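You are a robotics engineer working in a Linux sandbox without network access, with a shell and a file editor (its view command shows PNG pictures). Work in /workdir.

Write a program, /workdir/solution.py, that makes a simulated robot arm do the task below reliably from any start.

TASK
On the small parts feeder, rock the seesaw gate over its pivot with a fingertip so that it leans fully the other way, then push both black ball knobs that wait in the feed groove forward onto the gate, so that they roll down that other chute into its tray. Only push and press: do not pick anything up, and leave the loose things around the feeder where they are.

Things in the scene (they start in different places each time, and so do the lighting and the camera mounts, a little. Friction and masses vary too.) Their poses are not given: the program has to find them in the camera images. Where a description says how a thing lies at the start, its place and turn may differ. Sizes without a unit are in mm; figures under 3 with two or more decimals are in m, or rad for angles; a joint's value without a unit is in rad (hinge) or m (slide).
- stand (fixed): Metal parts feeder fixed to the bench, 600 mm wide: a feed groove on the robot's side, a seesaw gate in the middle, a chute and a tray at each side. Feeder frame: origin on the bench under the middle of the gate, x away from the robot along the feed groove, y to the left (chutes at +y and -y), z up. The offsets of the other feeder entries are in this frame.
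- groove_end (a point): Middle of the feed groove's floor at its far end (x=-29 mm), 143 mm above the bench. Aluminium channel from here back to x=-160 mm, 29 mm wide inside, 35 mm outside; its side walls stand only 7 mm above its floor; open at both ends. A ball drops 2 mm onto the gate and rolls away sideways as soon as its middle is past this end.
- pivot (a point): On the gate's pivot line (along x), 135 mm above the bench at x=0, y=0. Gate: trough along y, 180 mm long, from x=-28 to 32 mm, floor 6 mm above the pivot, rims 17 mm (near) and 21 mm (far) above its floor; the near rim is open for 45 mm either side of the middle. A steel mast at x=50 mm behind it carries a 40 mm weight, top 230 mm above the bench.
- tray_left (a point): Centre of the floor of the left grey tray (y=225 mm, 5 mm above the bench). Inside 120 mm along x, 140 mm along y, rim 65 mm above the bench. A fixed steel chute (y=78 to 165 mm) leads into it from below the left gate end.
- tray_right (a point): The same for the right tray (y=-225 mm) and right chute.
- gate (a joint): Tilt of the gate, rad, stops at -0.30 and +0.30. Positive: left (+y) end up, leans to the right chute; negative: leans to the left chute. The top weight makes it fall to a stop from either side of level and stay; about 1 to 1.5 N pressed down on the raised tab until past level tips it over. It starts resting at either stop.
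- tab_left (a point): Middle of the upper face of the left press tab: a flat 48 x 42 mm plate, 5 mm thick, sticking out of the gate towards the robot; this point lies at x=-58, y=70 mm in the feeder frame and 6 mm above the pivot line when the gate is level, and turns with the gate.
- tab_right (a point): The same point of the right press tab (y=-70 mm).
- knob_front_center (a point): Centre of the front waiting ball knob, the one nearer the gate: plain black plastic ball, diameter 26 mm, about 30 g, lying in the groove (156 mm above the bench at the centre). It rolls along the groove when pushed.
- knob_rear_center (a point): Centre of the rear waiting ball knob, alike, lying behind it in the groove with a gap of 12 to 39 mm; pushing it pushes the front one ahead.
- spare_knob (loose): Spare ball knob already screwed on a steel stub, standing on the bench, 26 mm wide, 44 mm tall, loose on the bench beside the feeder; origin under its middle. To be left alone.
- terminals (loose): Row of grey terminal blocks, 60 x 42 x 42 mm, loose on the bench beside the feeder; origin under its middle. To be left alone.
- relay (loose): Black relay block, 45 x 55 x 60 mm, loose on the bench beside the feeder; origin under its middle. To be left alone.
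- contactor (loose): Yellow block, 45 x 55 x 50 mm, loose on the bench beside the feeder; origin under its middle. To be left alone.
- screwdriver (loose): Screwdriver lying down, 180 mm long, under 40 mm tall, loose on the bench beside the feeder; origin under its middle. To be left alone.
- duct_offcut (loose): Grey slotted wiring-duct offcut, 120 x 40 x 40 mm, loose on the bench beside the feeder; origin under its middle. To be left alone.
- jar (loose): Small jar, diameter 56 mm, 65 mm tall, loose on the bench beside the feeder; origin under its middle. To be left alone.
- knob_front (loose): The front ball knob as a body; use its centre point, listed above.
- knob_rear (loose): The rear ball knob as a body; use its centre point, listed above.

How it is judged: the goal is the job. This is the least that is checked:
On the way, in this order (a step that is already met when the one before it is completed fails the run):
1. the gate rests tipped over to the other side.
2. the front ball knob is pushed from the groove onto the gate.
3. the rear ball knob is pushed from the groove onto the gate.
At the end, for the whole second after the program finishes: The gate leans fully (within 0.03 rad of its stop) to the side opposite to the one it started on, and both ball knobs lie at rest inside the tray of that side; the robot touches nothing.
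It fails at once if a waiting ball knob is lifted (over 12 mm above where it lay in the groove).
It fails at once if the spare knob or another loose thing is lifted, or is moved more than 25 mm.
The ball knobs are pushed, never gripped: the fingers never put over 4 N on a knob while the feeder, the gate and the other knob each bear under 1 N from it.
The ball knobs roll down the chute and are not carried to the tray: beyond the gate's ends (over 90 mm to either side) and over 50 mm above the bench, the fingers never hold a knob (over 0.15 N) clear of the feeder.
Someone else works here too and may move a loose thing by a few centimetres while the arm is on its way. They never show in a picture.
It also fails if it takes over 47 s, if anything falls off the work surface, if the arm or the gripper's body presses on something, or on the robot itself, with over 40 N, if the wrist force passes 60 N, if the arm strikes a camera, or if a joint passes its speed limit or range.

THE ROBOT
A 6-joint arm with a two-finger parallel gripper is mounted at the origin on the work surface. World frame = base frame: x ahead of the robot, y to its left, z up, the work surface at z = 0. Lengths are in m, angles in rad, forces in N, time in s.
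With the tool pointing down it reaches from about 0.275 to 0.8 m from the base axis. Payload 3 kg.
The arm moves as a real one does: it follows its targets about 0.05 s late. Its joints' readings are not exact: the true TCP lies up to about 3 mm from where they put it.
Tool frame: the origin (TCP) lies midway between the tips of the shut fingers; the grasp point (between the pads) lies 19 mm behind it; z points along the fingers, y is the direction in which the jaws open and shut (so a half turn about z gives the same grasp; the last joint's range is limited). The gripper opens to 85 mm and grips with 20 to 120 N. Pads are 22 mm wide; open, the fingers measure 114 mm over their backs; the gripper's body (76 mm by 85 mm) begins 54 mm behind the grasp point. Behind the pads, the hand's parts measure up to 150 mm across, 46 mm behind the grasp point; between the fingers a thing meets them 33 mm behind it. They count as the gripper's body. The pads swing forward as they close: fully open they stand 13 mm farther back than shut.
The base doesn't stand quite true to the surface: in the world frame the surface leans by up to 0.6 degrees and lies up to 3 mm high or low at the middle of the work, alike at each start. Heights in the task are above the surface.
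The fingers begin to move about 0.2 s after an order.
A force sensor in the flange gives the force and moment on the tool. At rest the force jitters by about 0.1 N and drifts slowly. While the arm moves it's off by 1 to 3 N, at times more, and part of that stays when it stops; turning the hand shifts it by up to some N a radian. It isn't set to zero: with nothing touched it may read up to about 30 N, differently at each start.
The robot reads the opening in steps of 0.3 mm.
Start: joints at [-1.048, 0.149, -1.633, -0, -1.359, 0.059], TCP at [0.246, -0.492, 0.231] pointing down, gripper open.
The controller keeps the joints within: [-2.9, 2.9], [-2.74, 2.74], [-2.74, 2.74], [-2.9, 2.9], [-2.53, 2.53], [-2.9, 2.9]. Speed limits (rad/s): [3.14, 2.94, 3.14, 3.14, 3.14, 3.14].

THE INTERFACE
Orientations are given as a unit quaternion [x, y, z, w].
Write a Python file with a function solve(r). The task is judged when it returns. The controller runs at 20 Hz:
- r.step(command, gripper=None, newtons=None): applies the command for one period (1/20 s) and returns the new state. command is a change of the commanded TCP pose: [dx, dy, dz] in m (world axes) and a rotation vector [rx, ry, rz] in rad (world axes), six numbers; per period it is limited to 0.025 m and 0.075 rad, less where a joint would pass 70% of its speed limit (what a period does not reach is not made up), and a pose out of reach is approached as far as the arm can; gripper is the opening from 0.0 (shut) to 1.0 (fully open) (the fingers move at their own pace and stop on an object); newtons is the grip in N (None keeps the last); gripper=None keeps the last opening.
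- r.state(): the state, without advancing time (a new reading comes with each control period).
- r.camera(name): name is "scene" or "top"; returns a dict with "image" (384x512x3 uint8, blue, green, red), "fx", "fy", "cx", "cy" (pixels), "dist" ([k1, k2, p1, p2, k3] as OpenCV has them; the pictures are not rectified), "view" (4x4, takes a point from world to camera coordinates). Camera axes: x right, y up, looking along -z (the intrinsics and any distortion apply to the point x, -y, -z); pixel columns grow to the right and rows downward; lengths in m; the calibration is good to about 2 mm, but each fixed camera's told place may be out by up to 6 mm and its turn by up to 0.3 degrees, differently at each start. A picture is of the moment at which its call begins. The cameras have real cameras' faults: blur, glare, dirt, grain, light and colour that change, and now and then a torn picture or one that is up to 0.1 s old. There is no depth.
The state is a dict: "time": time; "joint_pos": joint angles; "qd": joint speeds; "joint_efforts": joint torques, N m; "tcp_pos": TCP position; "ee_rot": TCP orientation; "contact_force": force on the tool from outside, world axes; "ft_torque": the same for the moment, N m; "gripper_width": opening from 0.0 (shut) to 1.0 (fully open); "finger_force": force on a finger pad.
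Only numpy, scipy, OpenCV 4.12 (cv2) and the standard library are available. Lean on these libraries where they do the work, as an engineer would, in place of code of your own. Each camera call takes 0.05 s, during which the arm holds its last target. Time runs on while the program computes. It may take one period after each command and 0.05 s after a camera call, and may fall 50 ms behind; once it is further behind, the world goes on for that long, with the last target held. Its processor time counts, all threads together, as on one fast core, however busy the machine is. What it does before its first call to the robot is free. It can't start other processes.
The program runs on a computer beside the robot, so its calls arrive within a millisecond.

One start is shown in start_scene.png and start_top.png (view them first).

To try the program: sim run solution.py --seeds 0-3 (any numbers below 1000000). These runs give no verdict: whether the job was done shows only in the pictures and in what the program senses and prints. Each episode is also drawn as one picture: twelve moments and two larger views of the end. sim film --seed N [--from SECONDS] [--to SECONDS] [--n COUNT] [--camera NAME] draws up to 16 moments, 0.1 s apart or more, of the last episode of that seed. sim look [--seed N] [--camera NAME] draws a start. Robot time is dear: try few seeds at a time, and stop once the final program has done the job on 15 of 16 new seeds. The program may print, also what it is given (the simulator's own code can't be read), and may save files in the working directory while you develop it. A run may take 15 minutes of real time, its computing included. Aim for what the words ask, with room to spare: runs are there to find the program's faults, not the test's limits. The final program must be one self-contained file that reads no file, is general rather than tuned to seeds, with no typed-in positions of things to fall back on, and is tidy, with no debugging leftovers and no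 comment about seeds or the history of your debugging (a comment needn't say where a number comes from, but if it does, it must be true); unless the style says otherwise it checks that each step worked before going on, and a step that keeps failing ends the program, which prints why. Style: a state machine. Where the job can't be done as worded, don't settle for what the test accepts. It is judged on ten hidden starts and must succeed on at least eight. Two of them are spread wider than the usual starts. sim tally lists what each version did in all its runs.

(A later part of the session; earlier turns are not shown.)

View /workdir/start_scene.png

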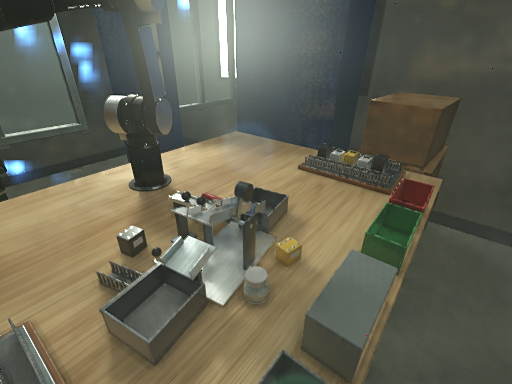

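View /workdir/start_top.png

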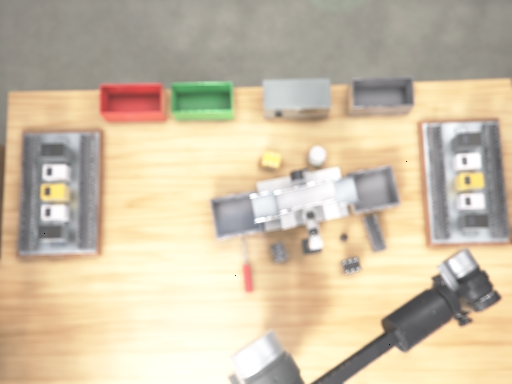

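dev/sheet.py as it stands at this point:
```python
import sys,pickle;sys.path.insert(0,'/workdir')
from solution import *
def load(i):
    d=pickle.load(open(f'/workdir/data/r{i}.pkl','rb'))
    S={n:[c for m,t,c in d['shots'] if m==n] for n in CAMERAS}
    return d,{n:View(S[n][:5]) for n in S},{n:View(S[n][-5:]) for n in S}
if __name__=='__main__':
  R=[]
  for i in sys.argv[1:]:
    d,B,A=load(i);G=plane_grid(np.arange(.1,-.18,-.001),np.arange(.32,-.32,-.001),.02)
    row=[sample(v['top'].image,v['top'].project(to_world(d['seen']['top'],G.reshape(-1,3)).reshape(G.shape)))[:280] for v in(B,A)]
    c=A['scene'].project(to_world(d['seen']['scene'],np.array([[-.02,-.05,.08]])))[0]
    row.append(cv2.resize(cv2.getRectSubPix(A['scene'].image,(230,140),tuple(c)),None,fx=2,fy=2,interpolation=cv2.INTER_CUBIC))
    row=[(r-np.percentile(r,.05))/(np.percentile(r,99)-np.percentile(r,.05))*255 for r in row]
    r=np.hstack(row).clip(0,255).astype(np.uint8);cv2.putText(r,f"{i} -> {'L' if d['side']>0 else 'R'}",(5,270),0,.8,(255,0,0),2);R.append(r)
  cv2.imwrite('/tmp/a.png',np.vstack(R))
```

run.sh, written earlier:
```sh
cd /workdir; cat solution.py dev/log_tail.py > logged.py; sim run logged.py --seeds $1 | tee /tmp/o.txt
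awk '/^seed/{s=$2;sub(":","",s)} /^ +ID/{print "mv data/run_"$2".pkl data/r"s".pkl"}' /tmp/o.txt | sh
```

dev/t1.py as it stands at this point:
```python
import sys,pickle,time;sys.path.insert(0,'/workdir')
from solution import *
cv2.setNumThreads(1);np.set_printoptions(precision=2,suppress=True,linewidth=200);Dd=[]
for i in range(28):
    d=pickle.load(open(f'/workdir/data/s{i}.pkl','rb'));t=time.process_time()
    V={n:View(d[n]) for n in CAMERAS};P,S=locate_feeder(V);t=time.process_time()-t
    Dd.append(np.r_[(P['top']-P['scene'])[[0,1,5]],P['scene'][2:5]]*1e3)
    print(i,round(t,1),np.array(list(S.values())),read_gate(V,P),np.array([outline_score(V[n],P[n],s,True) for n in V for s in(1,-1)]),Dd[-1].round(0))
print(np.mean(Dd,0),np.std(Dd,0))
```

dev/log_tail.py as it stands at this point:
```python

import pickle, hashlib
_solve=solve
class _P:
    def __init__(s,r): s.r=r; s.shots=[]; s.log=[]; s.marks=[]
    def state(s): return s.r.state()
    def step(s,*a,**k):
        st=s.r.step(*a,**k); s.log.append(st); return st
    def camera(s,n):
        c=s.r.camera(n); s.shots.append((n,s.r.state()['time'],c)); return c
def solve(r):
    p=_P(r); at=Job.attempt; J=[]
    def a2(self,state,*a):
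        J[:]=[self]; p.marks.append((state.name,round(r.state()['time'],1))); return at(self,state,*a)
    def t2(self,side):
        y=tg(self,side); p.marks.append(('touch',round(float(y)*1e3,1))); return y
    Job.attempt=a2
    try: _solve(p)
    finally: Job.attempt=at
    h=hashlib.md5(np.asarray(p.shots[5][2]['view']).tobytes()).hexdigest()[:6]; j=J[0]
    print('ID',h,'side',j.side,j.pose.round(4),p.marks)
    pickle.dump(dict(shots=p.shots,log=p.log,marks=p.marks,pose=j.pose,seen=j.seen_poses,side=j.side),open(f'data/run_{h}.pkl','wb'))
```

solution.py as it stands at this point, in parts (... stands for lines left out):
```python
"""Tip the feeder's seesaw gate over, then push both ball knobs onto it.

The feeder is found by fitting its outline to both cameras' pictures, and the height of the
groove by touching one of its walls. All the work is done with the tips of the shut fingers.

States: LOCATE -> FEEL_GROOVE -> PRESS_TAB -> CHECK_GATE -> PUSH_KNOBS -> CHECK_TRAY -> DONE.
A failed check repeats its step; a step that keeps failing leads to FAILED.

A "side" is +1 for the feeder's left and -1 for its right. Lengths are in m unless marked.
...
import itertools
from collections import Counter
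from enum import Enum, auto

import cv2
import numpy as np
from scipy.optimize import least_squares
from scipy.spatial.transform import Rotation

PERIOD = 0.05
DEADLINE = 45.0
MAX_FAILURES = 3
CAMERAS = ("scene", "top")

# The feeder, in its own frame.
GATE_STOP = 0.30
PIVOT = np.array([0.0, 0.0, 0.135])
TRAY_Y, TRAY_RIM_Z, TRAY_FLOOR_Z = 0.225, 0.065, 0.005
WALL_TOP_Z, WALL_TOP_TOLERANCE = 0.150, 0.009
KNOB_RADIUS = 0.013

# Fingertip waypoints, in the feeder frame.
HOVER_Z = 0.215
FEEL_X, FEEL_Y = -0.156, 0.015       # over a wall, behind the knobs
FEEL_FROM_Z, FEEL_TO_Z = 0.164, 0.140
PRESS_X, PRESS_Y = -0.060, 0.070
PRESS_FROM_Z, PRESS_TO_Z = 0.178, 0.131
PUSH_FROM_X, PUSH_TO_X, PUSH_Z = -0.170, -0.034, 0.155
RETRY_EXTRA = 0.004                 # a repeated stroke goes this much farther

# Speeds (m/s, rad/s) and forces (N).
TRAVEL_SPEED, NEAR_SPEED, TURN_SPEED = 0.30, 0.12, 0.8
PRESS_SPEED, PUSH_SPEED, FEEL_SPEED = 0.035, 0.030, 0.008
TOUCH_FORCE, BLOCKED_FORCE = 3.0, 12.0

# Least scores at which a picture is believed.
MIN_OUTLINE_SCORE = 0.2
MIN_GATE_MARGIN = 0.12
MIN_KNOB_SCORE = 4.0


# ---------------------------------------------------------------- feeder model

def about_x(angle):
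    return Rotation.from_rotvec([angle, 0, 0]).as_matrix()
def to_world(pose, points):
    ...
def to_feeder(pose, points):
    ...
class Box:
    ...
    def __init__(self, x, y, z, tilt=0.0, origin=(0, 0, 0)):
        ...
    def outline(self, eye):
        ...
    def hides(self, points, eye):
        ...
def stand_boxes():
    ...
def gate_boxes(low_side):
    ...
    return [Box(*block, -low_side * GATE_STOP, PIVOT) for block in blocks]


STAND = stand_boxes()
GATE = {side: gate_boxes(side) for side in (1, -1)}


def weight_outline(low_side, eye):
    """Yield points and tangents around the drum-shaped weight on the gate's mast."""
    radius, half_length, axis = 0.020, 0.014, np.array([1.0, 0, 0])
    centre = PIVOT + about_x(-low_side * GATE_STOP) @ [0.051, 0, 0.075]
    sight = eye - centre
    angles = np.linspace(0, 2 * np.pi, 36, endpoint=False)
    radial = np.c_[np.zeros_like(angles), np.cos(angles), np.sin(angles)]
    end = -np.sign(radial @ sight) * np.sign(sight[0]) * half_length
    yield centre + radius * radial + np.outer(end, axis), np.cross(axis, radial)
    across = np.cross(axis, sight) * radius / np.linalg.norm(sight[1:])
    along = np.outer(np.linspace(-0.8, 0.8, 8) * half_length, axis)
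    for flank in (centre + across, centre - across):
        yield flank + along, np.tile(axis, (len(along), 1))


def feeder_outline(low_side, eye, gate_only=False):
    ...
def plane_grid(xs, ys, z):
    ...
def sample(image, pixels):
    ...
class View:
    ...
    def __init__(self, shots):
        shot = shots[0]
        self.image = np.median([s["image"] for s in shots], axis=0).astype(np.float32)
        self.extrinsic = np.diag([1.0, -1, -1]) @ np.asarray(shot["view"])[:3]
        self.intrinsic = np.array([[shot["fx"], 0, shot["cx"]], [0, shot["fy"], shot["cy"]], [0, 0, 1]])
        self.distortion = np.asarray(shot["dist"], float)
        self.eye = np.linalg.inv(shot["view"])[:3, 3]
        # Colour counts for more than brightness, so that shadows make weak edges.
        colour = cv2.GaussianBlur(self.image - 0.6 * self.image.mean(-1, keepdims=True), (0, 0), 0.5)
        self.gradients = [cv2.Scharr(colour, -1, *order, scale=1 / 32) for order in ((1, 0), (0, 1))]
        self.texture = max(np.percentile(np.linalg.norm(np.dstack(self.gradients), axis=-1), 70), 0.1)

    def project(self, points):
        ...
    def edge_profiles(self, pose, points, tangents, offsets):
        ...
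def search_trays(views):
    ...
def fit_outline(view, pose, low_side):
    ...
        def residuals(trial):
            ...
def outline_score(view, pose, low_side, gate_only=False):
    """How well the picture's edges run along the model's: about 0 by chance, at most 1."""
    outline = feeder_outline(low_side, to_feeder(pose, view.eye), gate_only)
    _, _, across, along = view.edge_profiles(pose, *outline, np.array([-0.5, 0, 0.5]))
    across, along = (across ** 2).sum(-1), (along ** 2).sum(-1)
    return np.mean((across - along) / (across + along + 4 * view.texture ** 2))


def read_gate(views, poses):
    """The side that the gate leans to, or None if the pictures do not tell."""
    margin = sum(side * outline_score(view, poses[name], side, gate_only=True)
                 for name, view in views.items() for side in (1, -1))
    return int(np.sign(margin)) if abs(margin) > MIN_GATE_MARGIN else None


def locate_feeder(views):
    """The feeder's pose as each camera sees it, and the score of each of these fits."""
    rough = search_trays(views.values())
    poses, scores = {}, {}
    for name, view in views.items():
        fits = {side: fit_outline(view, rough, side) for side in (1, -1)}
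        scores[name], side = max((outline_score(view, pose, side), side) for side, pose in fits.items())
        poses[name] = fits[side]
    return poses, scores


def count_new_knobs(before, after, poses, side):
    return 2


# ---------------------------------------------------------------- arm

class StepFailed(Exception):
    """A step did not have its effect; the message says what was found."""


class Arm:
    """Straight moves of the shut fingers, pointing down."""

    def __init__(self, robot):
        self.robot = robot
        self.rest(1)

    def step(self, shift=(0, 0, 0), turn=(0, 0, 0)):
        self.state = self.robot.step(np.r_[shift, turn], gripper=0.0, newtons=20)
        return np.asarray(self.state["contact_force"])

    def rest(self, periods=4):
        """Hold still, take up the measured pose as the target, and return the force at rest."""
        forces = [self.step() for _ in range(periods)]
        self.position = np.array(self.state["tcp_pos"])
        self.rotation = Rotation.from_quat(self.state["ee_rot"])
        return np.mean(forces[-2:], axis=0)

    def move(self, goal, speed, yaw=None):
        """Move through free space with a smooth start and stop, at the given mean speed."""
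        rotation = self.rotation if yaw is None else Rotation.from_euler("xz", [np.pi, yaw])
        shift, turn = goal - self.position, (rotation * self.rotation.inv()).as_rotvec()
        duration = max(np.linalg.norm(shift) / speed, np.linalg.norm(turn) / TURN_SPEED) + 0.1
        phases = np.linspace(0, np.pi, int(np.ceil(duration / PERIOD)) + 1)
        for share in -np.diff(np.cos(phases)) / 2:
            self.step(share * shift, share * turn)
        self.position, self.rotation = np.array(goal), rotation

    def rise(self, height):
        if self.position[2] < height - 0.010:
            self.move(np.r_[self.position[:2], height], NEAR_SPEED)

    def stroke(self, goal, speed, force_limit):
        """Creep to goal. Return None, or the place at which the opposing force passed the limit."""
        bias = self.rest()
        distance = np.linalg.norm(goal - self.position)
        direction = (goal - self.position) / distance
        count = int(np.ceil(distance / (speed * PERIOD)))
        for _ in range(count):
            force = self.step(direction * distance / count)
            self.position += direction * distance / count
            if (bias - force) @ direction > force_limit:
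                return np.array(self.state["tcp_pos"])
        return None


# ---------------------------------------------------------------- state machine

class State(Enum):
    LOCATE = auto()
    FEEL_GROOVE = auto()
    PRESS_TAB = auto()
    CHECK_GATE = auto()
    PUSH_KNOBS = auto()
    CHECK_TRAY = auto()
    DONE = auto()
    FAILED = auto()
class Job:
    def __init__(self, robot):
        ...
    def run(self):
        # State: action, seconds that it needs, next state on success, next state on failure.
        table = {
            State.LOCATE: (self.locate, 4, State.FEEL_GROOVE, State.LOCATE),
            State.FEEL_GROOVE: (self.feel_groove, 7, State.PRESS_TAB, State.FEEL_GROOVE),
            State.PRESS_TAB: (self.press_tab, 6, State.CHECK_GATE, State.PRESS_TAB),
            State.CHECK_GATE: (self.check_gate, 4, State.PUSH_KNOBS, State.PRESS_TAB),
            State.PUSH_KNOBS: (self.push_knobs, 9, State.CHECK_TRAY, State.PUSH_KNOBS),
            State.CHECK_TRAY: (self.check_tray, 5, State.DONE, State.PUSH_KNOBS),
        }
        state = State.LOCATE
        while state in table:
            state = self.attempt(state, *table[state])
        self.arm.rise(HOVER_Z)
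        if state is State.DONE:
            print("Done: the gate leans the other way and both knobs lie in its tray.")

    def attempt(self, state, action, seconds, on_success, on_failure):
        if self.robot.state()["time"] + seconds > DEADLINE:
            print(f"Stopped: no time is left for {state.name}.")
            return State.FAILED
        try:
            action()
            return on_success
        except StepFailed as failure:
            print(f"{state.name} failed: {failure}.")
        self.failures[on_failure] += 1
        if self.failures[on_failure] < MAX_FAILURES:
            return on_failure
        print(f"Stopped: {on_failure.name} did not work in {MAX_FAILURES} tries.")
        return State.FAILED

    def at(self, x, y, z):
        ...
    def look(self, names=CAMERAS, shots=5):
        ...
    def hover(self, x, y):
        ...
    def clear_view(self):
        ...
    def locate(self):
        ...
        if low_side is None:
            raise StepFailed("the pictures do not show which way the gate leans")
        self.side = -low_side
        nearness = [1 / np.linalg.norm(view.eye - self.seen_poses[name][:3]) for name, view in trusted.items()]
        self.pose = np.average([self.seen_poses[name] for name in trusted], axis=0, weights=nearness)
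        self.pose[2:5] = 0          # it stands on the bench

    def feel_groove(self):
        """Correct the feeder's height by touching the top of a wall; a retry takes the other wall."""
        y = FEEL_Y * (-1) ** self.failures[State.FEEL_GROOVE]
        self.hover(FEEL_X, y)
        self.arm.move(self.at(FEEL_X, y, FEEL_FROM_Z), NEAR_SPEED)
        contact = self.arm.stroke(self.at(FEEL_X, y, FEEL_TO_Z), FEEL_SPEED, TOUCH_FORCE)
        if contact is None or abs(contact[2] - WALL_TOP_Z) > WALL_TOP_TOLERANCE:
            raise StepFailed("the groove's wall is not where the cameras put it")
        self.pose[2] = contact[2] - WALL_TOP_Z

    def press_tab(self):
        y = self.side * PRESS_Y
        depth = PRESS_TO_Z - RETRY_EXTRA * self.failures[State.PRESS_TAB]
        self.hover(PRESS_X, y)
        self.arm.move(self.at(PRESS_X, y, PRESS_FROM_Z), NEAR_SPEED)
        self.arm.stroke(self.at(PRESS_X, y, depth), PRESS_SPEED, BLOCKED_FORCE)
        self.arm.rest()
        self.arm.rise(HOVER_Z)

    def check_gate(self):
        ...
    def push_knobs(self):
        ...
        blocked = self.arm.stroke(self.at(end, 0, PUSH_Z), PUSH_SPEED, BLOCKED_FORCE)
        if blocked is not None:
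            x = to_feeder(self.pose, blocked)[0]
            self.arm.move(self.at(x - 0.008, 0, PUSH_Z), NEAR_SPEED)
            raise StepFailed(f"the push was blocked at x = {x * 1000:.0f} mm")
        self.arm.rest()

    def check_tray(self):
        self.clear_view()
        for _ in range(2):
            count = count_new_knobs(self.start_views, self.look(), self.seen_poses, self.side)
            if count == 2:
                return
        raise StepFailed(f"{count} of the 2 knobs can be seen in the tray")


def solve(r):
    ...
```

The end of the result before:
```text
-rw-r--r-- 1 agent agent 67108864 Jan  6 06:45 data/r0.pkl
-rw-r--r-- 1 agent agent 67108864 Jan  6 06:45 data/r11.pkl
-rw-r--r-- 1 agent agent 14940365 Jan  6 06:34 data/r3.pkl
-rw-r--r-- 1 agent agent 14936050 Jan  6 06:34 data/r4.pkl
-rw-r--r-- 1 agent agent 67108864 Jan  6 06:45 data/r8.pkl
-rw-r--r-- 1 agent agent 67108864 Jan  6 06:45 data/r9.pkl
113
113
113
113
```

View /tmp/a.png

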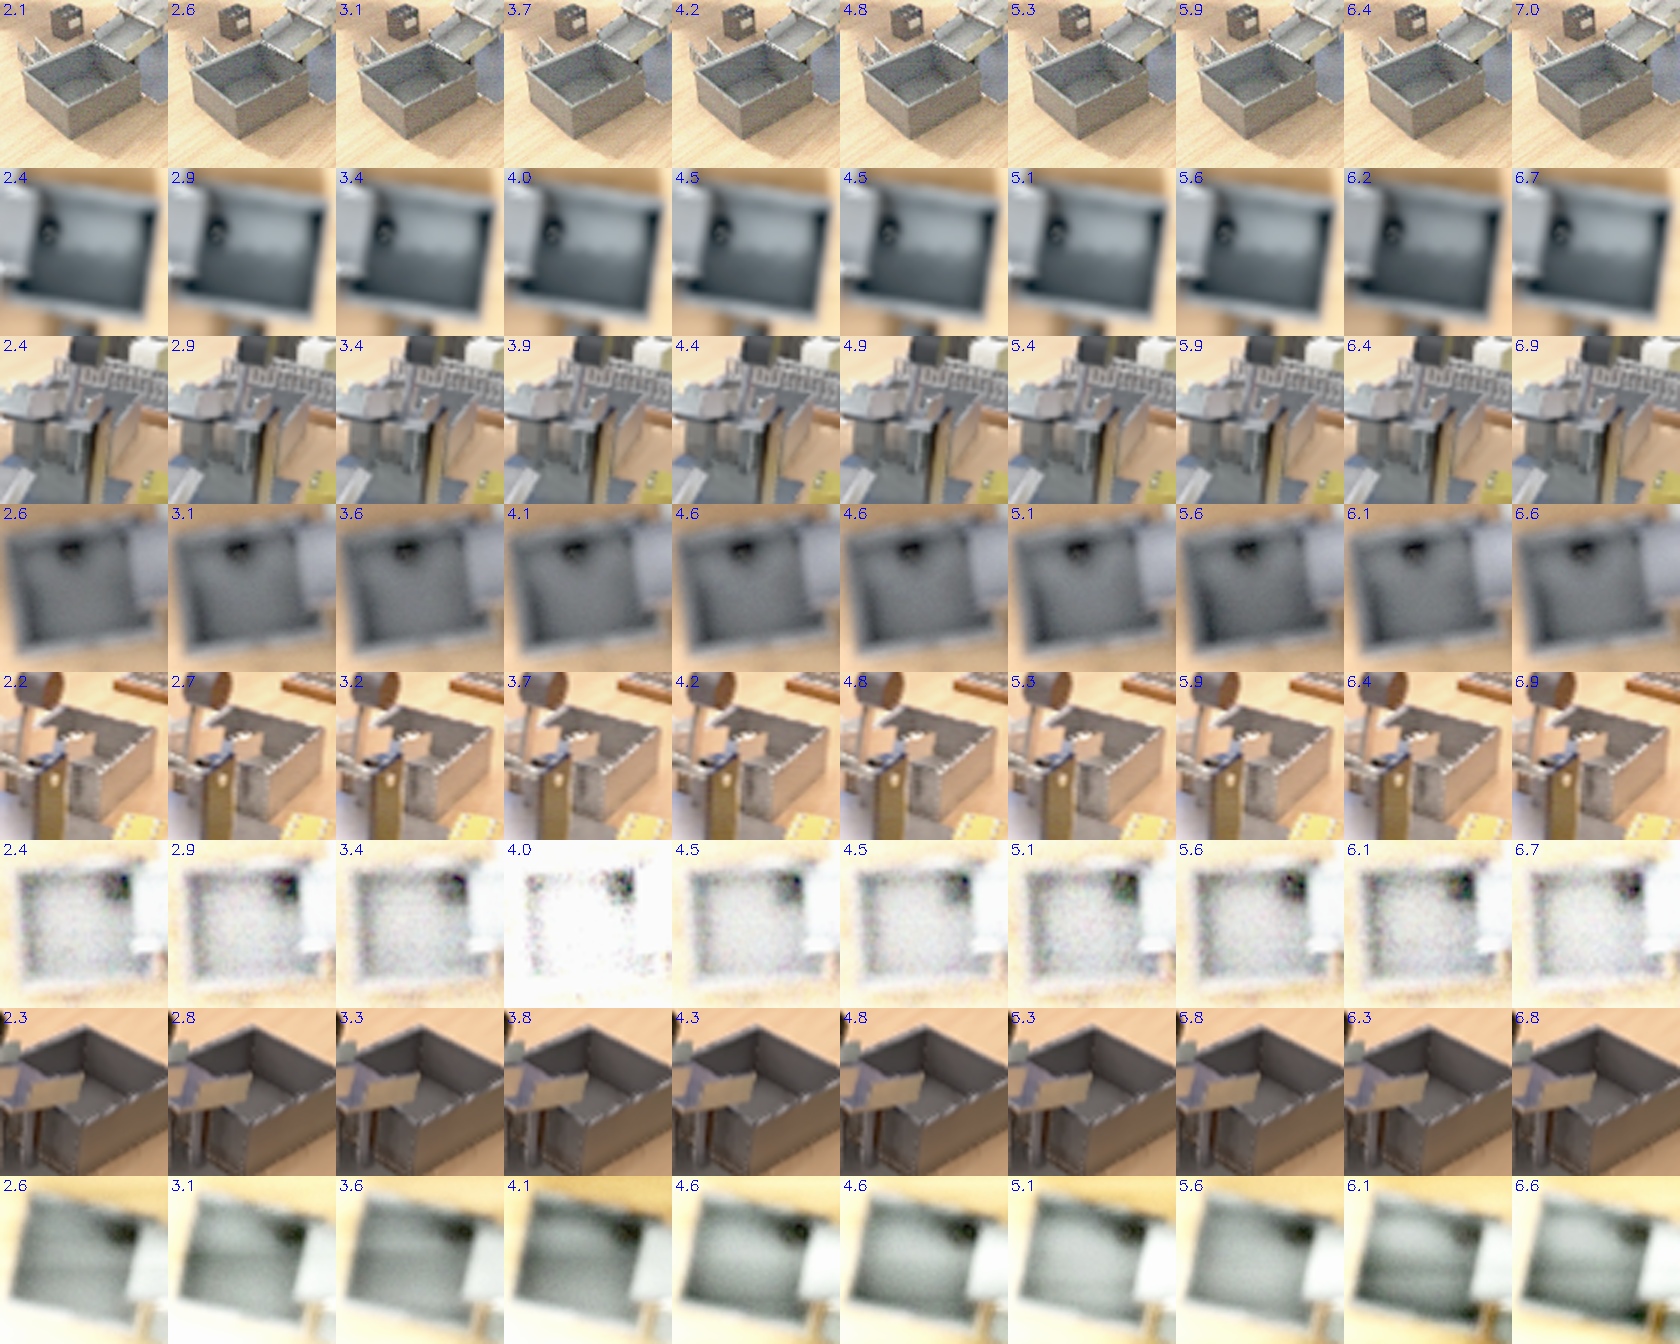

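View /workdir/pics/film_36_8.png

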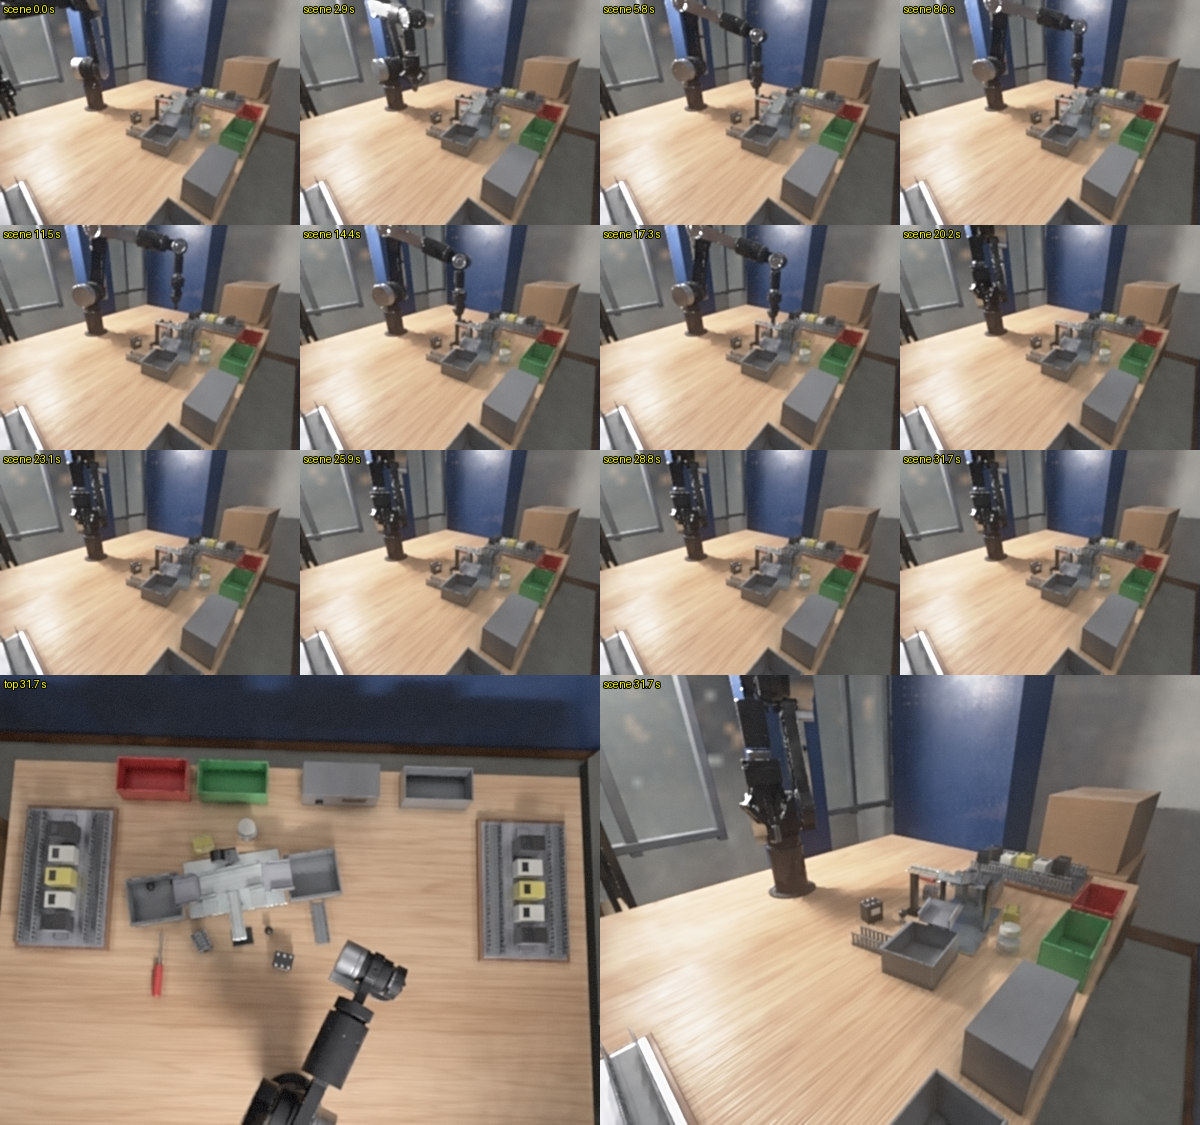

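```bash
cd /workdir; sim film --seed 8 --from 16.2 --to 19.2 --n 16 --camera top; f=$(ls -t pics/part_*_8.png|head -1); python3 -c "
import cv2,numpy as np
a=cv2.imread('$f');print(a.shape);h,w=a.shape[0]//4,a.shape[1]//4
cv2.imwrite('/tmp/b.png',np.vstack([np.hstack([cv2.resize(a[i*h+int(.33*h):i*h+int(.63*h),j*w+int(.19*w):j*w+int(.49*w)],(440,330),interpolation=cv2.INTER_CUBIC) for j in range(4)]) for i in range(4)]))"; sim film --seed 8 --camera help
```

View /tmp/b.png

```text
picture: /workdir/pics/part_2_8.png
(900, 1200, 3)
refused: cameras: scene, top
```

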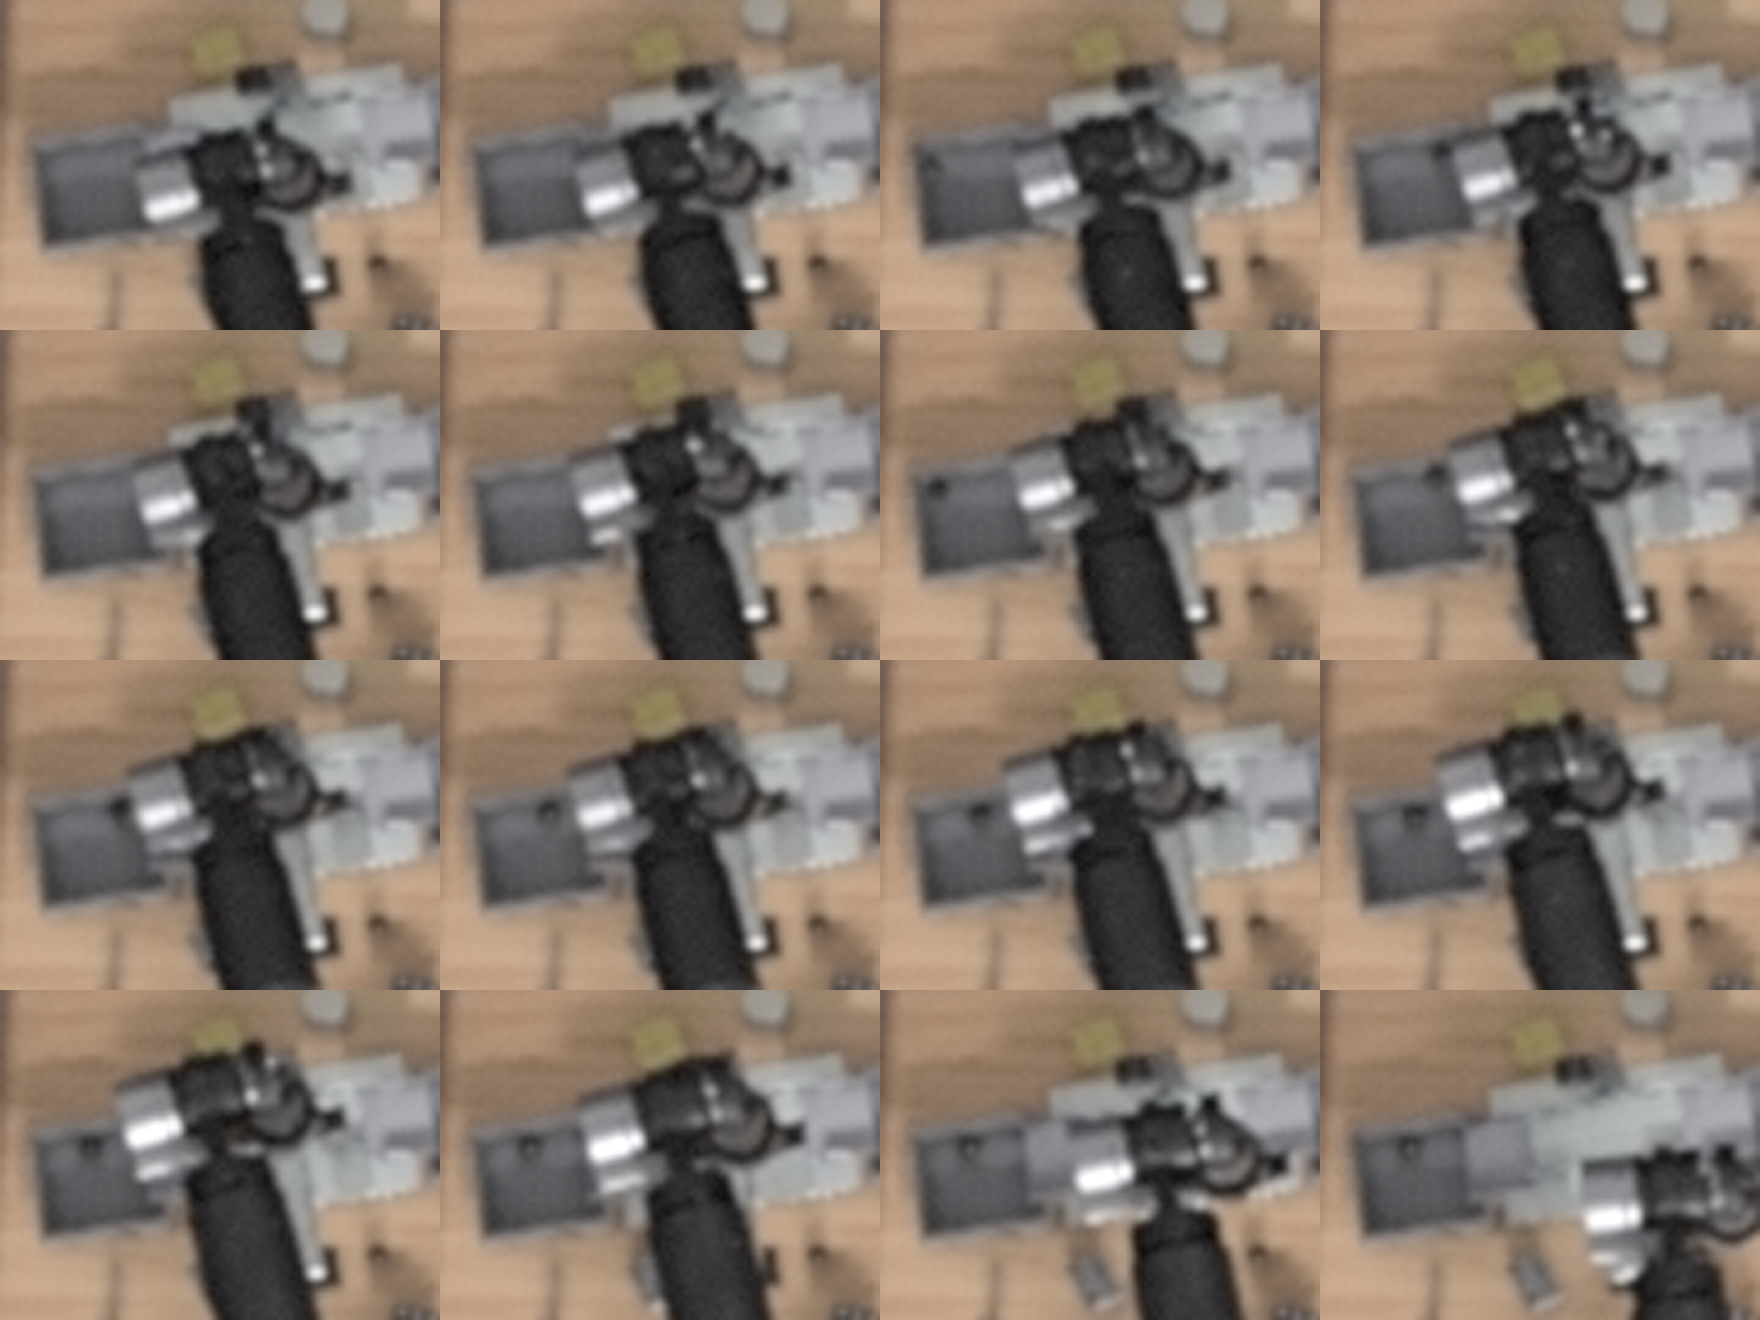

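```bash
cd /workdir; python3 - <<'E'
s=open('solution.py').read()
a=s.index("def count_new_knobs");b=s.index("# ---------------------------------------------------------------- arm")
s=s[:a]+'''def knob_likeness(view, pose, centres):
    """For each centre, how much darker a knob-sized disc is than most of its surroundings."""
    world = to_world(pose, centres)
    radii = view.intrinsic[0, 0] * KNOB_RADIUS / np.linalg.norm(world - view.eye, axis=1)
    angles = np.linspace(0, 2 * np.pi, 24, endpoint=False)
    circles = radii[:, None, None] * np.c_[np.cos(angles), np.sin(angles)]
    disc, ring = (sample(view.image, view.project(world)[:, None] + scale * circles).max(-1)
                  for scale in (0.6, 1.3))
    contrast = np.ptp(np.percentile(view.image, [1, 90]))
    return (np.percentile(ring, 25, axis=1) - np.median(disc, axis=1)) / max(contrast, 1)


def knobs_on_feeder(views, poses, low_side):
    """Centres of the knobs that lie in the groove or on the gate's lower half."""
    groove = plane_grid(np.arange(-0.15, -0.028, 0.002), [-0.002, 0, 0.002], 0.143 + KNOB_RADIUS)
    gate = plane_grid(np.arange(-0.028, 0.02, 0.003), low_side * np.arange(0, 0.08, 0.003), 0.006 + KNOB_RADIUS)
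    centres = np.vstack([groove.reshape(-1, 3),
                         gate.reshape(-1, 3) @ about_x(-low_side * GATE_STOP).T + PIVOT])
    scores = np.mean([knob_likeness(view, poses[name], centres) for name, view in views.items()], axis=0)
    return pick_knobs(centres, scores, MIN_KNOB_LIKENESS)


def knobs_in_tray(before, after, pose, side):
    """Centres of the knob-sized dark patches that have appeared in a tray."""
    cell = 0.002
    grid = plane_grid(np.arange(-0.08, 0.08, cell), side * TRAY_Y + np.arange(-0.09, 0.09, cell),
                      TRAY_FLOOR_Z + KNOB_RADIUS)
    pixels = after.project(to_world(pose, grid.reshape(-1, 3)).reshape(grid.shape))
    floor = (np.abs(grid[..., 0]) < 0.052) & (np.abs(grid[..., 1] - side * TRAY_Y) < 0.062)
    old, new = (sample(view.image, pixels).mean(-1) for view in (before, after))
    expected = np.polynomial.Polynomial.fit(old.ravel(), new.ravel(), 2)(old)   # allows for exposure
    patches = (cv2.GaussianBlur(expected - new, (0, 0), 0.005 / cell)
               - cv2.GaussianBlur(expected - new, (0, 0), 0.016 / cell))[floor]
    return pick_knobs(grid[floor], patches / (np.median(np.abs(patches)) + 0.3), MIN_PATCH_SCORE)


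def pick_knobs(centres, scores, least):
    """Up to two best-scoring centres, at least a knob's width apart."""
    knobs = []
    while len(knobs) < 2 and scores.max() > least:
        knobs.append(centres[scores.argmax()])
        scores = np.where(np.linalg.norm(centres - knobs[-1], axis=1) < 2 * KNOB_RADIUS, -np.inf, scores)
    return knobs


'''+s[b:]
s=s.replace("MIN_KNOB_SCORE = 4.0","MIN_KNOB_LIKENESS = 0.07\nMIN_PATCH_SCORE = 4.0")
open('solution.py','w').write(s)
E
cat > dev/t2.py <<'E'
from sheet import *
import solution
def pk(c,s,l):
    o=[]
    for _ in range(3):
        k=s.argmax();o.append('%.2f@%d,%d'%(s[k],*(c[k,:2]*1e3)));s=np.where(np.linalg.norm(c-c[k],axis=1)<.026,-9,s)
    return ' '.join(o)
solution.pick_knobs=pk
if sys.argv[1]=='s':
  for i in range(28):
    d=pickle.load(open(f'/workdir/data/s{i}.pkl','rb'));V={n:View(d[n]) for n in CAMERAS};P,S=locate_feeder(V);print(i,knobs_on_feeder(V,P,read_gate(V,P)))
else:
  for i in sys.argv[1:]:
    d,B,A=load(i);print(i,read_gate(A,d['seen'])==d['side'],knobs_on_feeder(A,d['seen'],d['side']),'|',knobs_in_tray(B['top'],A['top'],d['seen']['top'],d['side']),'| other',knobs_in_tray(B['top'],A['top'],d['seen']['top'],-d['side']))
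E
cd dev; python3 t2.py s; python3 t2.py 0 3 4 8 9 11
```

```text
0 0.48@-99,-2 0.42@-55,2 0.00@-7,80
1 0.38@-109,-2 0.29@-59,-2 0.03@-24,68
2 0.26@-113,-2 0.23@-61,2 0.06@-19,60
3 0.21@-99,2 0.18@-57,2 0.06@-16,60
4 0.32@-107,0 0.17@-59,0 0.15@-19,-71
5 0.48@-99,-2 0.36@-57,-2 0.04@16,28
6 0.43@-103,-2 0.23@-49,-2 0.06@-13,80
7 0.51@-105,0 0.28@-51,0 -0.01@10,68
8 0.44@-109,-2 0.36@-59,0 0.03@-27,-45
9 0.59@-101,-2 0.49@-59,-2 0.02@-24,-40
10 0.34@-59,0 0.33@-103,0 0.07@-16,80
11 0.32@-101,-2 0.27@-57,0 0.21@-24,-74
12 0.54@-99,-2 0.44@-59,0 0.03@-13,65
13 0.46@-99,-2 0.35@-49,-2 -0.00@16,22
14 0.47@-117,-2 0.37@-51,0 0.09@-22,-77
15 0.45@-97,0 0.41@-57,-2 0.18@-27,-28
16 0.60@-107,0 0.44@-49,-2 0.21@-16,-77
17 0.43@-113,-2 0.37@-57,-2 -0.03@-10,14
18 0.76@-61,-2 0.74@-107,-2 0.09@-24,31
19 0.46@-53,0 0.29@-109,-2 0.03@-19,54
20 0.53@-101,-2 0.36@-49,-2 0.02@-16,57
21 0.42@-24,-77 0.27@-103,-2 0.15@-47,-2
22 0.30@-103,-2 0.26@-53,-2 0.05@-7,-65
23 0.49@-103,-2 0.38@-59,-2 0.02@10,48
24 0.53@-109,-2 0.43@-55,-2 0.05@10,57
25 0.56@-107,0 0.45@-63,0 0.06@-24,48
26 0.44@-103,-2 0.41@-57,-2 0.00@-27,-45
27 0.38@-97,-2 0.25@-51,0 0.06@-10,-80
0 True 0.02@-16,-62 0.00@-10,-37 -0.00@-51,-2 | 11.94@28,-182 4.29@48,-287 3.21@-41,-287 | other 3.07@48,283 2.68@50,171 2.07@-27,163
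3 True 0.06@-19,-71 0.03@-27,-14 0.03@-27,-42 | 11.11@-21,-240 9.61@48,-176 4.09@-51,-287 | other 2.97@-43,173 2.94@-39,285 1.74@-11,177
4 True 0.00@-117,-2 0.00@-1,42 -0.04@-31,0 | 11.37@40,185 3.35@-37,285 3.27@50,285 | other 2.56@-25,-164 2.09@12,-272 1.70@6,-246
8 True 0.02@-24,60 0.01@7,60 -0.01@7,5 | 8.22@50,239 4.91@48,181 4.07@-39,285 | other 2.16@-9,-190 1.80@-17,-216 1.74@-7,-164
9 True 0.03@-77,-2 0.03@1,62 0.00@-41,2 | 21.72@36,183 5.34@50,205 3.10@50,269 | other 5.55@-43,-170 4.17@-5,-186 4.13@50,-278
11 True 0.08@-123,0 0.03@13,14 0.01@-13,22 | 4.80@48,187 4.00@-49,285 3.48@48,285 | other 3.77@-39,-170 3.30@-5,-287 1.77@38,-252
```

```bash
cd /workdir; python3 - <<'E'
s=open('solution.py').read()
def rep(a,b):
    global s
    assert a in s,a
    s=s.replace(a,b)
def between(a,b,t):
    global s
    s=s[:s.index(a)]+t+s[s.index(b):]
between("The feeder is found by","A \"side\"",'''The feeder is found by fitting its outline to both cameras' pictures. Light touches on the
groove's sides and top then take out the cameras' and the arm's errors. All the work is done
with the tips of the shut fingers.

States: LOCATE -> FEEL_SIDES -> FEEL_TOP -> PRESS_TAB -> CHECK_GATE -> PUSH_KNOBS
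-> CHECK_GROOVE -> CHECK_TRAY -> DONE.
A failed check repeats its step; a step that keeps failing leads to FAILED.

''')
between("FEEL_X, FEEL_Y =","PRESS_X, PRESS_Y",'''OVER_KNOBS_Z = 0.180
FEEL_X = -0.156                     # behind the knobs
SIDE_FROM_Y, SIDE_TO_Y, SIDE_Z = 0.048, 0.008, 0.137
SIDE_SPAN = (0.052, 0.066)          # the groove's width plus the shut fingers' thickness
TOP_Y, TOP_FROM_Z, TOP_TO_Z = 0.016, 0.163, 0.140
''')
rep("RETRY_EXTRA = 0.004                 # a repeated stroke goes this much farther","RETRY_EXTRA = 0.006                 # a repeated side touch or push is this much longer")
rep("0.035, 0.030, 0.008","0.035, 0.030, 0.010");rep("3.0, 12.0","3.0, 7.0")
rep("MIN_KNOB_LIKENESS = 0.07\nMIN_PATCH_SCORE = 4.0","MIN_KNOB_DARKNESS = 0.13\nMIN_PATCH_SCORE = 6.0");rep("MIN_KNOB_LIKENESS","MIN_KNOB_DARKNESS")
rep("DEADLINE = 45.0\n","DEADLINE = 45.0\nSETTLE_TIME = 1.0\n")
rep("WALL_TOP_Z, WALL_TOP_TOLERANCE = 0.150, 0.009","GROOVE_FLOOR_Z, WALL_TOP_Z, WALL_TOP_TOLERANCE = 0.143, 0.150, 0.009");rep("0.143 + KNOB","GROOVE_FLOOR_Z + KNOB")
rep('''def weight_outline(''','''def on_gate(low_side, points):
    """Feeder coordinates of points that are given from the pivot of the level gate."""
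    return PIVOT + np.asarray(points) @ about_x(-low_side * GATE_STOP).T


def weight_outline(''')
rep("PIVOT + about_x(-low_side * GATE_STOP) @ [0.051, 0, 0.075]","on_gate(low_side, WEIGHT_CENTRE)")
rep("TRAY_Y, TRAY_RIM_Z","WEIGHT_CENTRE = (0.051, 0.0, 0.075)  # from the pivot\nTRAY_Y, TRAY_RIM_Z")
between("def knob_likeness","def knobs_in_tray",'''def knobs_on_feeder(views, poses, low_side):
    """Centres of the knobs that lie in the groove or have lodged in the gate's opening."""
    groove = plane_grid(np.arange(-0.15, -0.028, 0.002), [-0.002, 0, 0.002], GROOVE_FLOOR_Z + KNOB_RADIUS)
    gate = plane_grid(np.arange(-0.028, 0.02, 0.003), low_side * np.arange(0, 0.04, 0.003),
                      0.006 + KNOB_RADIUS)
    centres = np.vstack([groove.reshape(-1, 3), on_gate(low_side, gate.reshape(-1, 3))])
    scores = [disc_darkness(view, poses[name], centres, KNOB_RADIUS) for name, view in views.items()]
    return pick_knobs(centres, np.mean(scores, axis=0), MIN_KNOB_DARKNESS)


''')
between("def read_gate","def locate_feeder",'''def disc_darkness(view, pose, centres, radius):
    """For each centre, how much darker a disc around it is than most of its surroundings."""
    world = to_world(pose, centres)
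    radii = view.intrinsic[0, 0] * radius / np.linalg.norm(world - view.eye, axis=1)
    angles = np.linspace(0, 2 * np.pi, 24, endpoint=False)
    circles = radii[:, None, None] * np.c_[np.cos(angles), np.sin(angles)]
    disc, ring = (sample(view.image, view.project(world)[:, None] + scale * circles).max(-1)
                  for scale in (0.6, 1.3))
    return (np.percentile(ring, 25, axis=1) - np.median(disc, axis=1)) / view.contrast


def gate_score(view, pose, low_side):
    """Evidence that the gate leans to low_side: its outline, and the dark weight above it."""
    weight = disc_darkness(view, pose, on_gate(low_side, [WEIGHT_CENTRE]), 0.019)[0]
    return outline_score(view, pose, low_side, gate_only=True) + 0.3 * weight


def read_gate(views, poses):
    """The side that the gate leans to, or None if the pictures do not tell."""
    margin = sum(side * gate_score(view, poses[name], side)
                 for name, view in views.items() for side in (1, -1))
    return int(np.sign(margin)) if abs(margin) > MIN_GATE_MARGIN else None


''')
rep("        # Colour counts","        self.contrast = max(np.ptp(np.percentile(self.image, [1, 90])), 1)\n        # Colour counts")
rep("    FEEL_GROOVE = auto()\n","    FEEL_SIDES = auto()\n    FEEL_TOP = auto()\n");rep("    CHECK_TRAY = auto()","    CHECK_GROOVE = auto()\n    CHECK_TRAY = auto()")
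between("            State.LOCATE: (","    def attempt",'''            State.LOCATE: (self.locate, 4, State.FEEL_SIDES, State.LOCATE),
            State.FEEL_SIDES: (self.feel_sides, 16, State.FEEL_TOP, State.FEEL_SIDES),
            State.FEEL_TOP: (self.feel_top, 5, State.PRESS_TAB, State.FEEL_TOP),
            State.PRESS_TAB: (self.press_tab, 6, State.CHECK_GATE, State.PRESS_TAB),
            State.CHECK_GATE: (self.check_gate, 4, State.PUSH_KNOBS, State.PRESS_TAB),
            State.PUSH_KNOBS: (self.push_knobs, 8, State.CHECK_GROOVE, State.PUSH_KNOBS),
            State.CHECK_GROOVE: (self.check_groove, 3.5, State.CHECK_TRAY, State.PUSH_KNOBS),
            State.CHECK_TRAY: (self.check_tray, 2.5, State.DONE, State.CHECK_TRAY),
        }
        state = State.LOCATE
        while state in table:
            state = self.attempt(state, *table[state])
        self.arm.rise(HOVER_Z)

''')
between("    def feel_groove","    def press_tab",'''    def touch_side(self, side):
        """Touch one side of the groove from outside; return the fingertips' y there."""
        start_y = side * (SIDE_FROM_Y + RETRY_EXTRA * self.failures[State.FEEL_SIDES])
        above = self.at(FEEL_X, start_y, OVER_KNOBS_Z)
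        self.arm.move(above, NEAR_SPEED)
        contact = None
        if self.arm.stroke(self.at(FEEL_X, start_y, SIDE_Z), PRESS_SPEED, BLOCKED_FORCE) is None:
            contact = self.arm.stroke(self.at(FEEL_X, side * SIDE_TO_Y, SIDE_Z), FEEL_SPEED, TOUCH_FORCE)
        self.arm.move(above, NEAR_SPEED)
        if contact is None:
            raise StepFailed("the groove's side is not where the cameras put it")
        return to_feeder(self.pose, contact)[1]

    def feel_sides(self):
        """Centre the feeder's pose between touches on the groove's two sides."""
        self.hover(FEEL_X, -SIDE_FROM_Y)
        self.arm.rest()
        right, left = self.touch_side(-1), self.touch_side(1)
        if not SIDE_SPAN[0] < left - right < SIDE_SPAN[1]:
            raise StepFailed(f"touches {(left - right) * 1000:.0f} mm apart do not fit the groove")
        self.pose[:3] = self.at(0, (left + right) / 2, 0)

    def feel_top(self):
        """Correct the feeder's height by touching the top of the groove's wall."""
        self.arm.move(self.at(FEEL_X, TOP_Y, TOP_FROM_Z), NEAR_SPEED)
        contact = self.arm.stroke(self.at(FEEL_X, TOP_Y, TOP_TO_Z), FEEL_SPEED, TOUCH_FORCE)
        if contact is None or abs(contact[2] - WALL_TOP_Z) > WALL_TOP_TOLERANCE:
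            raise StepFailed("the top of the groove's wall is not at its height")
        self.pose[2] = contact[2] - WALL_TOP_Z

''')
rep("TOUCH_FORCE)\n        self.arm.move(above","TOUCH_FORCE)\n            self.arm.move(self.at(FEEL_X, start_y, SIDE_Z), NEAR_SPEED)\n        self.arm.move(above")
rep("        above = self.at(FEEL_X, start_y, OVER_KNOBS_Z)\n","@@");rep("self.at(FEEL_X, start_y, SIDE_Z)","beside")
rep("@@","        above, beside = self.at(FEEL_X, start_y, OVER_KNOBS_Z), self.at(FEEL_X, start_y, SIDE_Z)\n")
rep("        depth = PRESS_TO_Z - RETRY_EXTRA * self.failures[State.PRESS_TAB]\n","");rep("y, depth)","y, PRESS_TO_Z)")
rep("    def press_tab(self):\n",'    def press_tab(self):\n        """Press the raised tab well past level; the weight takes the gate on to its stop."""\n')
between("    def check_tray","def solve",'''    def check_groove(self):
        self.clear_view()
        if knobs_on_feeder(self.look(), self.seen_poses, self.side):
            raise StepFailed("a knob still lies in the groove or on the gate")

    def see_tray(self, views):
        return knobs_in_tray(self.start_views["top"], views["top"], self.seen_poses["top"], self.side)

    def check_tray(self):
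        """See that the gate has stayed put and that the knobs in view have come to rest."""
        earlier = self.see_tray(self.look(["top"]))
        self.arm.rest(round(SETTLE_TIME / PERIOD))
        views = self.look()
        knobs = self.see_tray(views)
        if read_gate(views, self.seen_poses) != self.side:
            raise StepFailed("the gate is no longer seen to lean to the filled tray")
        unmoved = sum(np.linalg.norm(a - b) < 0.005 for a in earlier for b in knobs)
        if unmoved < min(len(earlier), len(knobs)):
            raise StepFailed("a knob is not yet seen at rest")
        print(f"Done: the gate is tipped over, the groove is empty, knobs seen in the tray: {len(knobs)}.")
        if len(knobs) < 2:
            print("A knob that is not seen is unconfirmed: the chute and the tray's walls can hide it.")


''')
open('solution.py','w').write(s)
s=open('dev/log_tail.py').read()
s=s.replace("at=Job.attempt;","at=Job.attempt; tg=Job.touch_side;").replace("Job.attempt=a2","Job.attempt=a2; Job.touch_side=t2").replace("finally: Job.attempt=at","finally: Job.attempt=at; Job.touch_side=tg")
open('dev/log_tail.py','w').write(s)
E
sed -i 's/np.array(\[outline_score(V\[n\],P\[n\],s,True) for n in V for s in(1,-1)\])/np.array([gate_score(V[n],P[n],1)-gate_score(V[n],P[n],-1) for n in V])/' dev/t1.py; python3 dev/t1.py | cut -c1-40; sh dev/run.sh 8,19
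```

```text
0 0.9 [0.42 0.32] 1 [0.65 0.07] [ 2.  6.
1 0.9 [0.56 0.44] 1 [0.85 0.08] [-7. 11.
2 0.9 [0.43 0.29] 1 [0.37 0.02] [ 8. -1.
3 0.9 [0.48 0.36] 1 [0.71 0.02] [ -4.  -
4 0.9 [0.53 0.43] -1 [-0.67 -0.2 ] [-2. 
5 0.9 [0.43 0.37] 1 [0.76 0.11] [ -6.   
6 0.9 [0.41 0.32] 1 [0.5  0.16] [-8. -2.
7 0.9 [0.52 0.41] 1 [0.84 0.14] [-0.  1.
8 0.9 [0.43 0.41] -1 [-0.58 -0.22] [-13.
9 0.9 [0.5  0.19] -1 [-0.74 -0.17] [ 7. 
10 0.9 [0.5  0.41] 1 [0.66 0.15] [-7.  1
11 0.9 [0.59 0.27] -1 [-0.96 -0.22] [ -4
12 0.9 [0.5  0.38] 1 [0.76 0.02] [-2.  4
13 0.9 [0.54 0.29] 1 [0.72 0.07] [ 6.  4
14 0.9 [0.33 0.33] -1 [-0.61 -0.03] [-3.
15 0.9 [0.53 0.38] -1 [-1.   -0.11] [-5.
16 0.9 [0.52 0.38] -1 [-1.1  -0.15] [ -8
17 0.9 [0.52 0.38] 1 [0.68 0.29] [-11.  
18 0.9 [0.55 0.31] 1 [0.77 0.19] [-5.  2
19 0.9 [0.54 0.36] 1 [0.65 0.19] [ 7.  5
20 0.9 [0.54 0.33] 1 [0.78 0.22] [-5. -4
21 0.8 [0.52 0.36] -1 [-0.63 -0.07] [ 6.
22 0.8 [0.54 0.36] -1 [-0.67 -0.14] [ 2.
23 0.8 [0.52 0.36] 1 [0.82 0.13] [-2. -4
24 0.8 [0.47 0.39] 1 [0.83 0.22] [ -9.  
25 0.9 [0.47 0.37] 1 [0.48 0.06] [-11.  
26 0.9 [0.44 0.36] -1 [-0.68 -0.08] [-11
27 0.9 [0.51 0.35] -1 [-0.7  -0.07] [-1.
[-3.05  1.76 -2.45  2.33 -5.69  4.15] [5
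seed 8: ran (32.05 s, 1.0 s of it while the program computed)
  peaks (forces smoothed over 0.04 s; joint_speed as a share of its limit): {'wrist_N': 13.32, 'joint_speed': 0.35}
  printed:
    Done: the gate is tipped over, the groove is empty, knobs seen in the tray: 2.
    ID dc28f8 side 1 [0.6083 0.178  0.0016 0.     0.     0.177 ] [('LOCATE', 0.1), ('FEEL_SIDES', 1.5), ('touch', -23.7), ('touch', 38.1), ('FEEL_TOP', 13.7), ('PRESS_TAB', 15.6), ('CHECK_GATE', 19.7), ('PUSH_KNOBS', 20.5), ('CHECK_GROOVE', 26.1), ('CHECK_TRAY', 28.9)]
seed 19: ran (31.1 s, 1.0 s of it while the program computed)
  peaks (forces smoothed over 0.04 s; joint_speed as a share of its limit): {'wrist_N': 14.54, 'joint_speed': 0.37}
  printed:
    Done: the gate is tipped over, the groove is empty, knobs seen in the tray: 1.
    A knob that is not seen is unconfirmed: the chute and the tray's walls can hide it.
    ID ae501c side -1 [ 0.4924 -0.1831  0.0029  0.      0.     -0.0413] [('LOCATE', 0.1), ('FEEL_SIDES', 1.5), ('touch', -33.4), ('touch', 28.3), ('FEEL_TOP', 12.9), ('PRESS_TAB', 14.7), ('CHECK_GATE', 18.9), ('PUSH_KNOBS', 19.7), ('CHECK_GROOVE', 25.4), ('CHECK_TRAY', 28.0)]
seed 8 drawn, picture: /workdir/pics/film_38_8.png
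seed 19 drawn, picture: /workdir/pics/film_38_19.png
2 run
```

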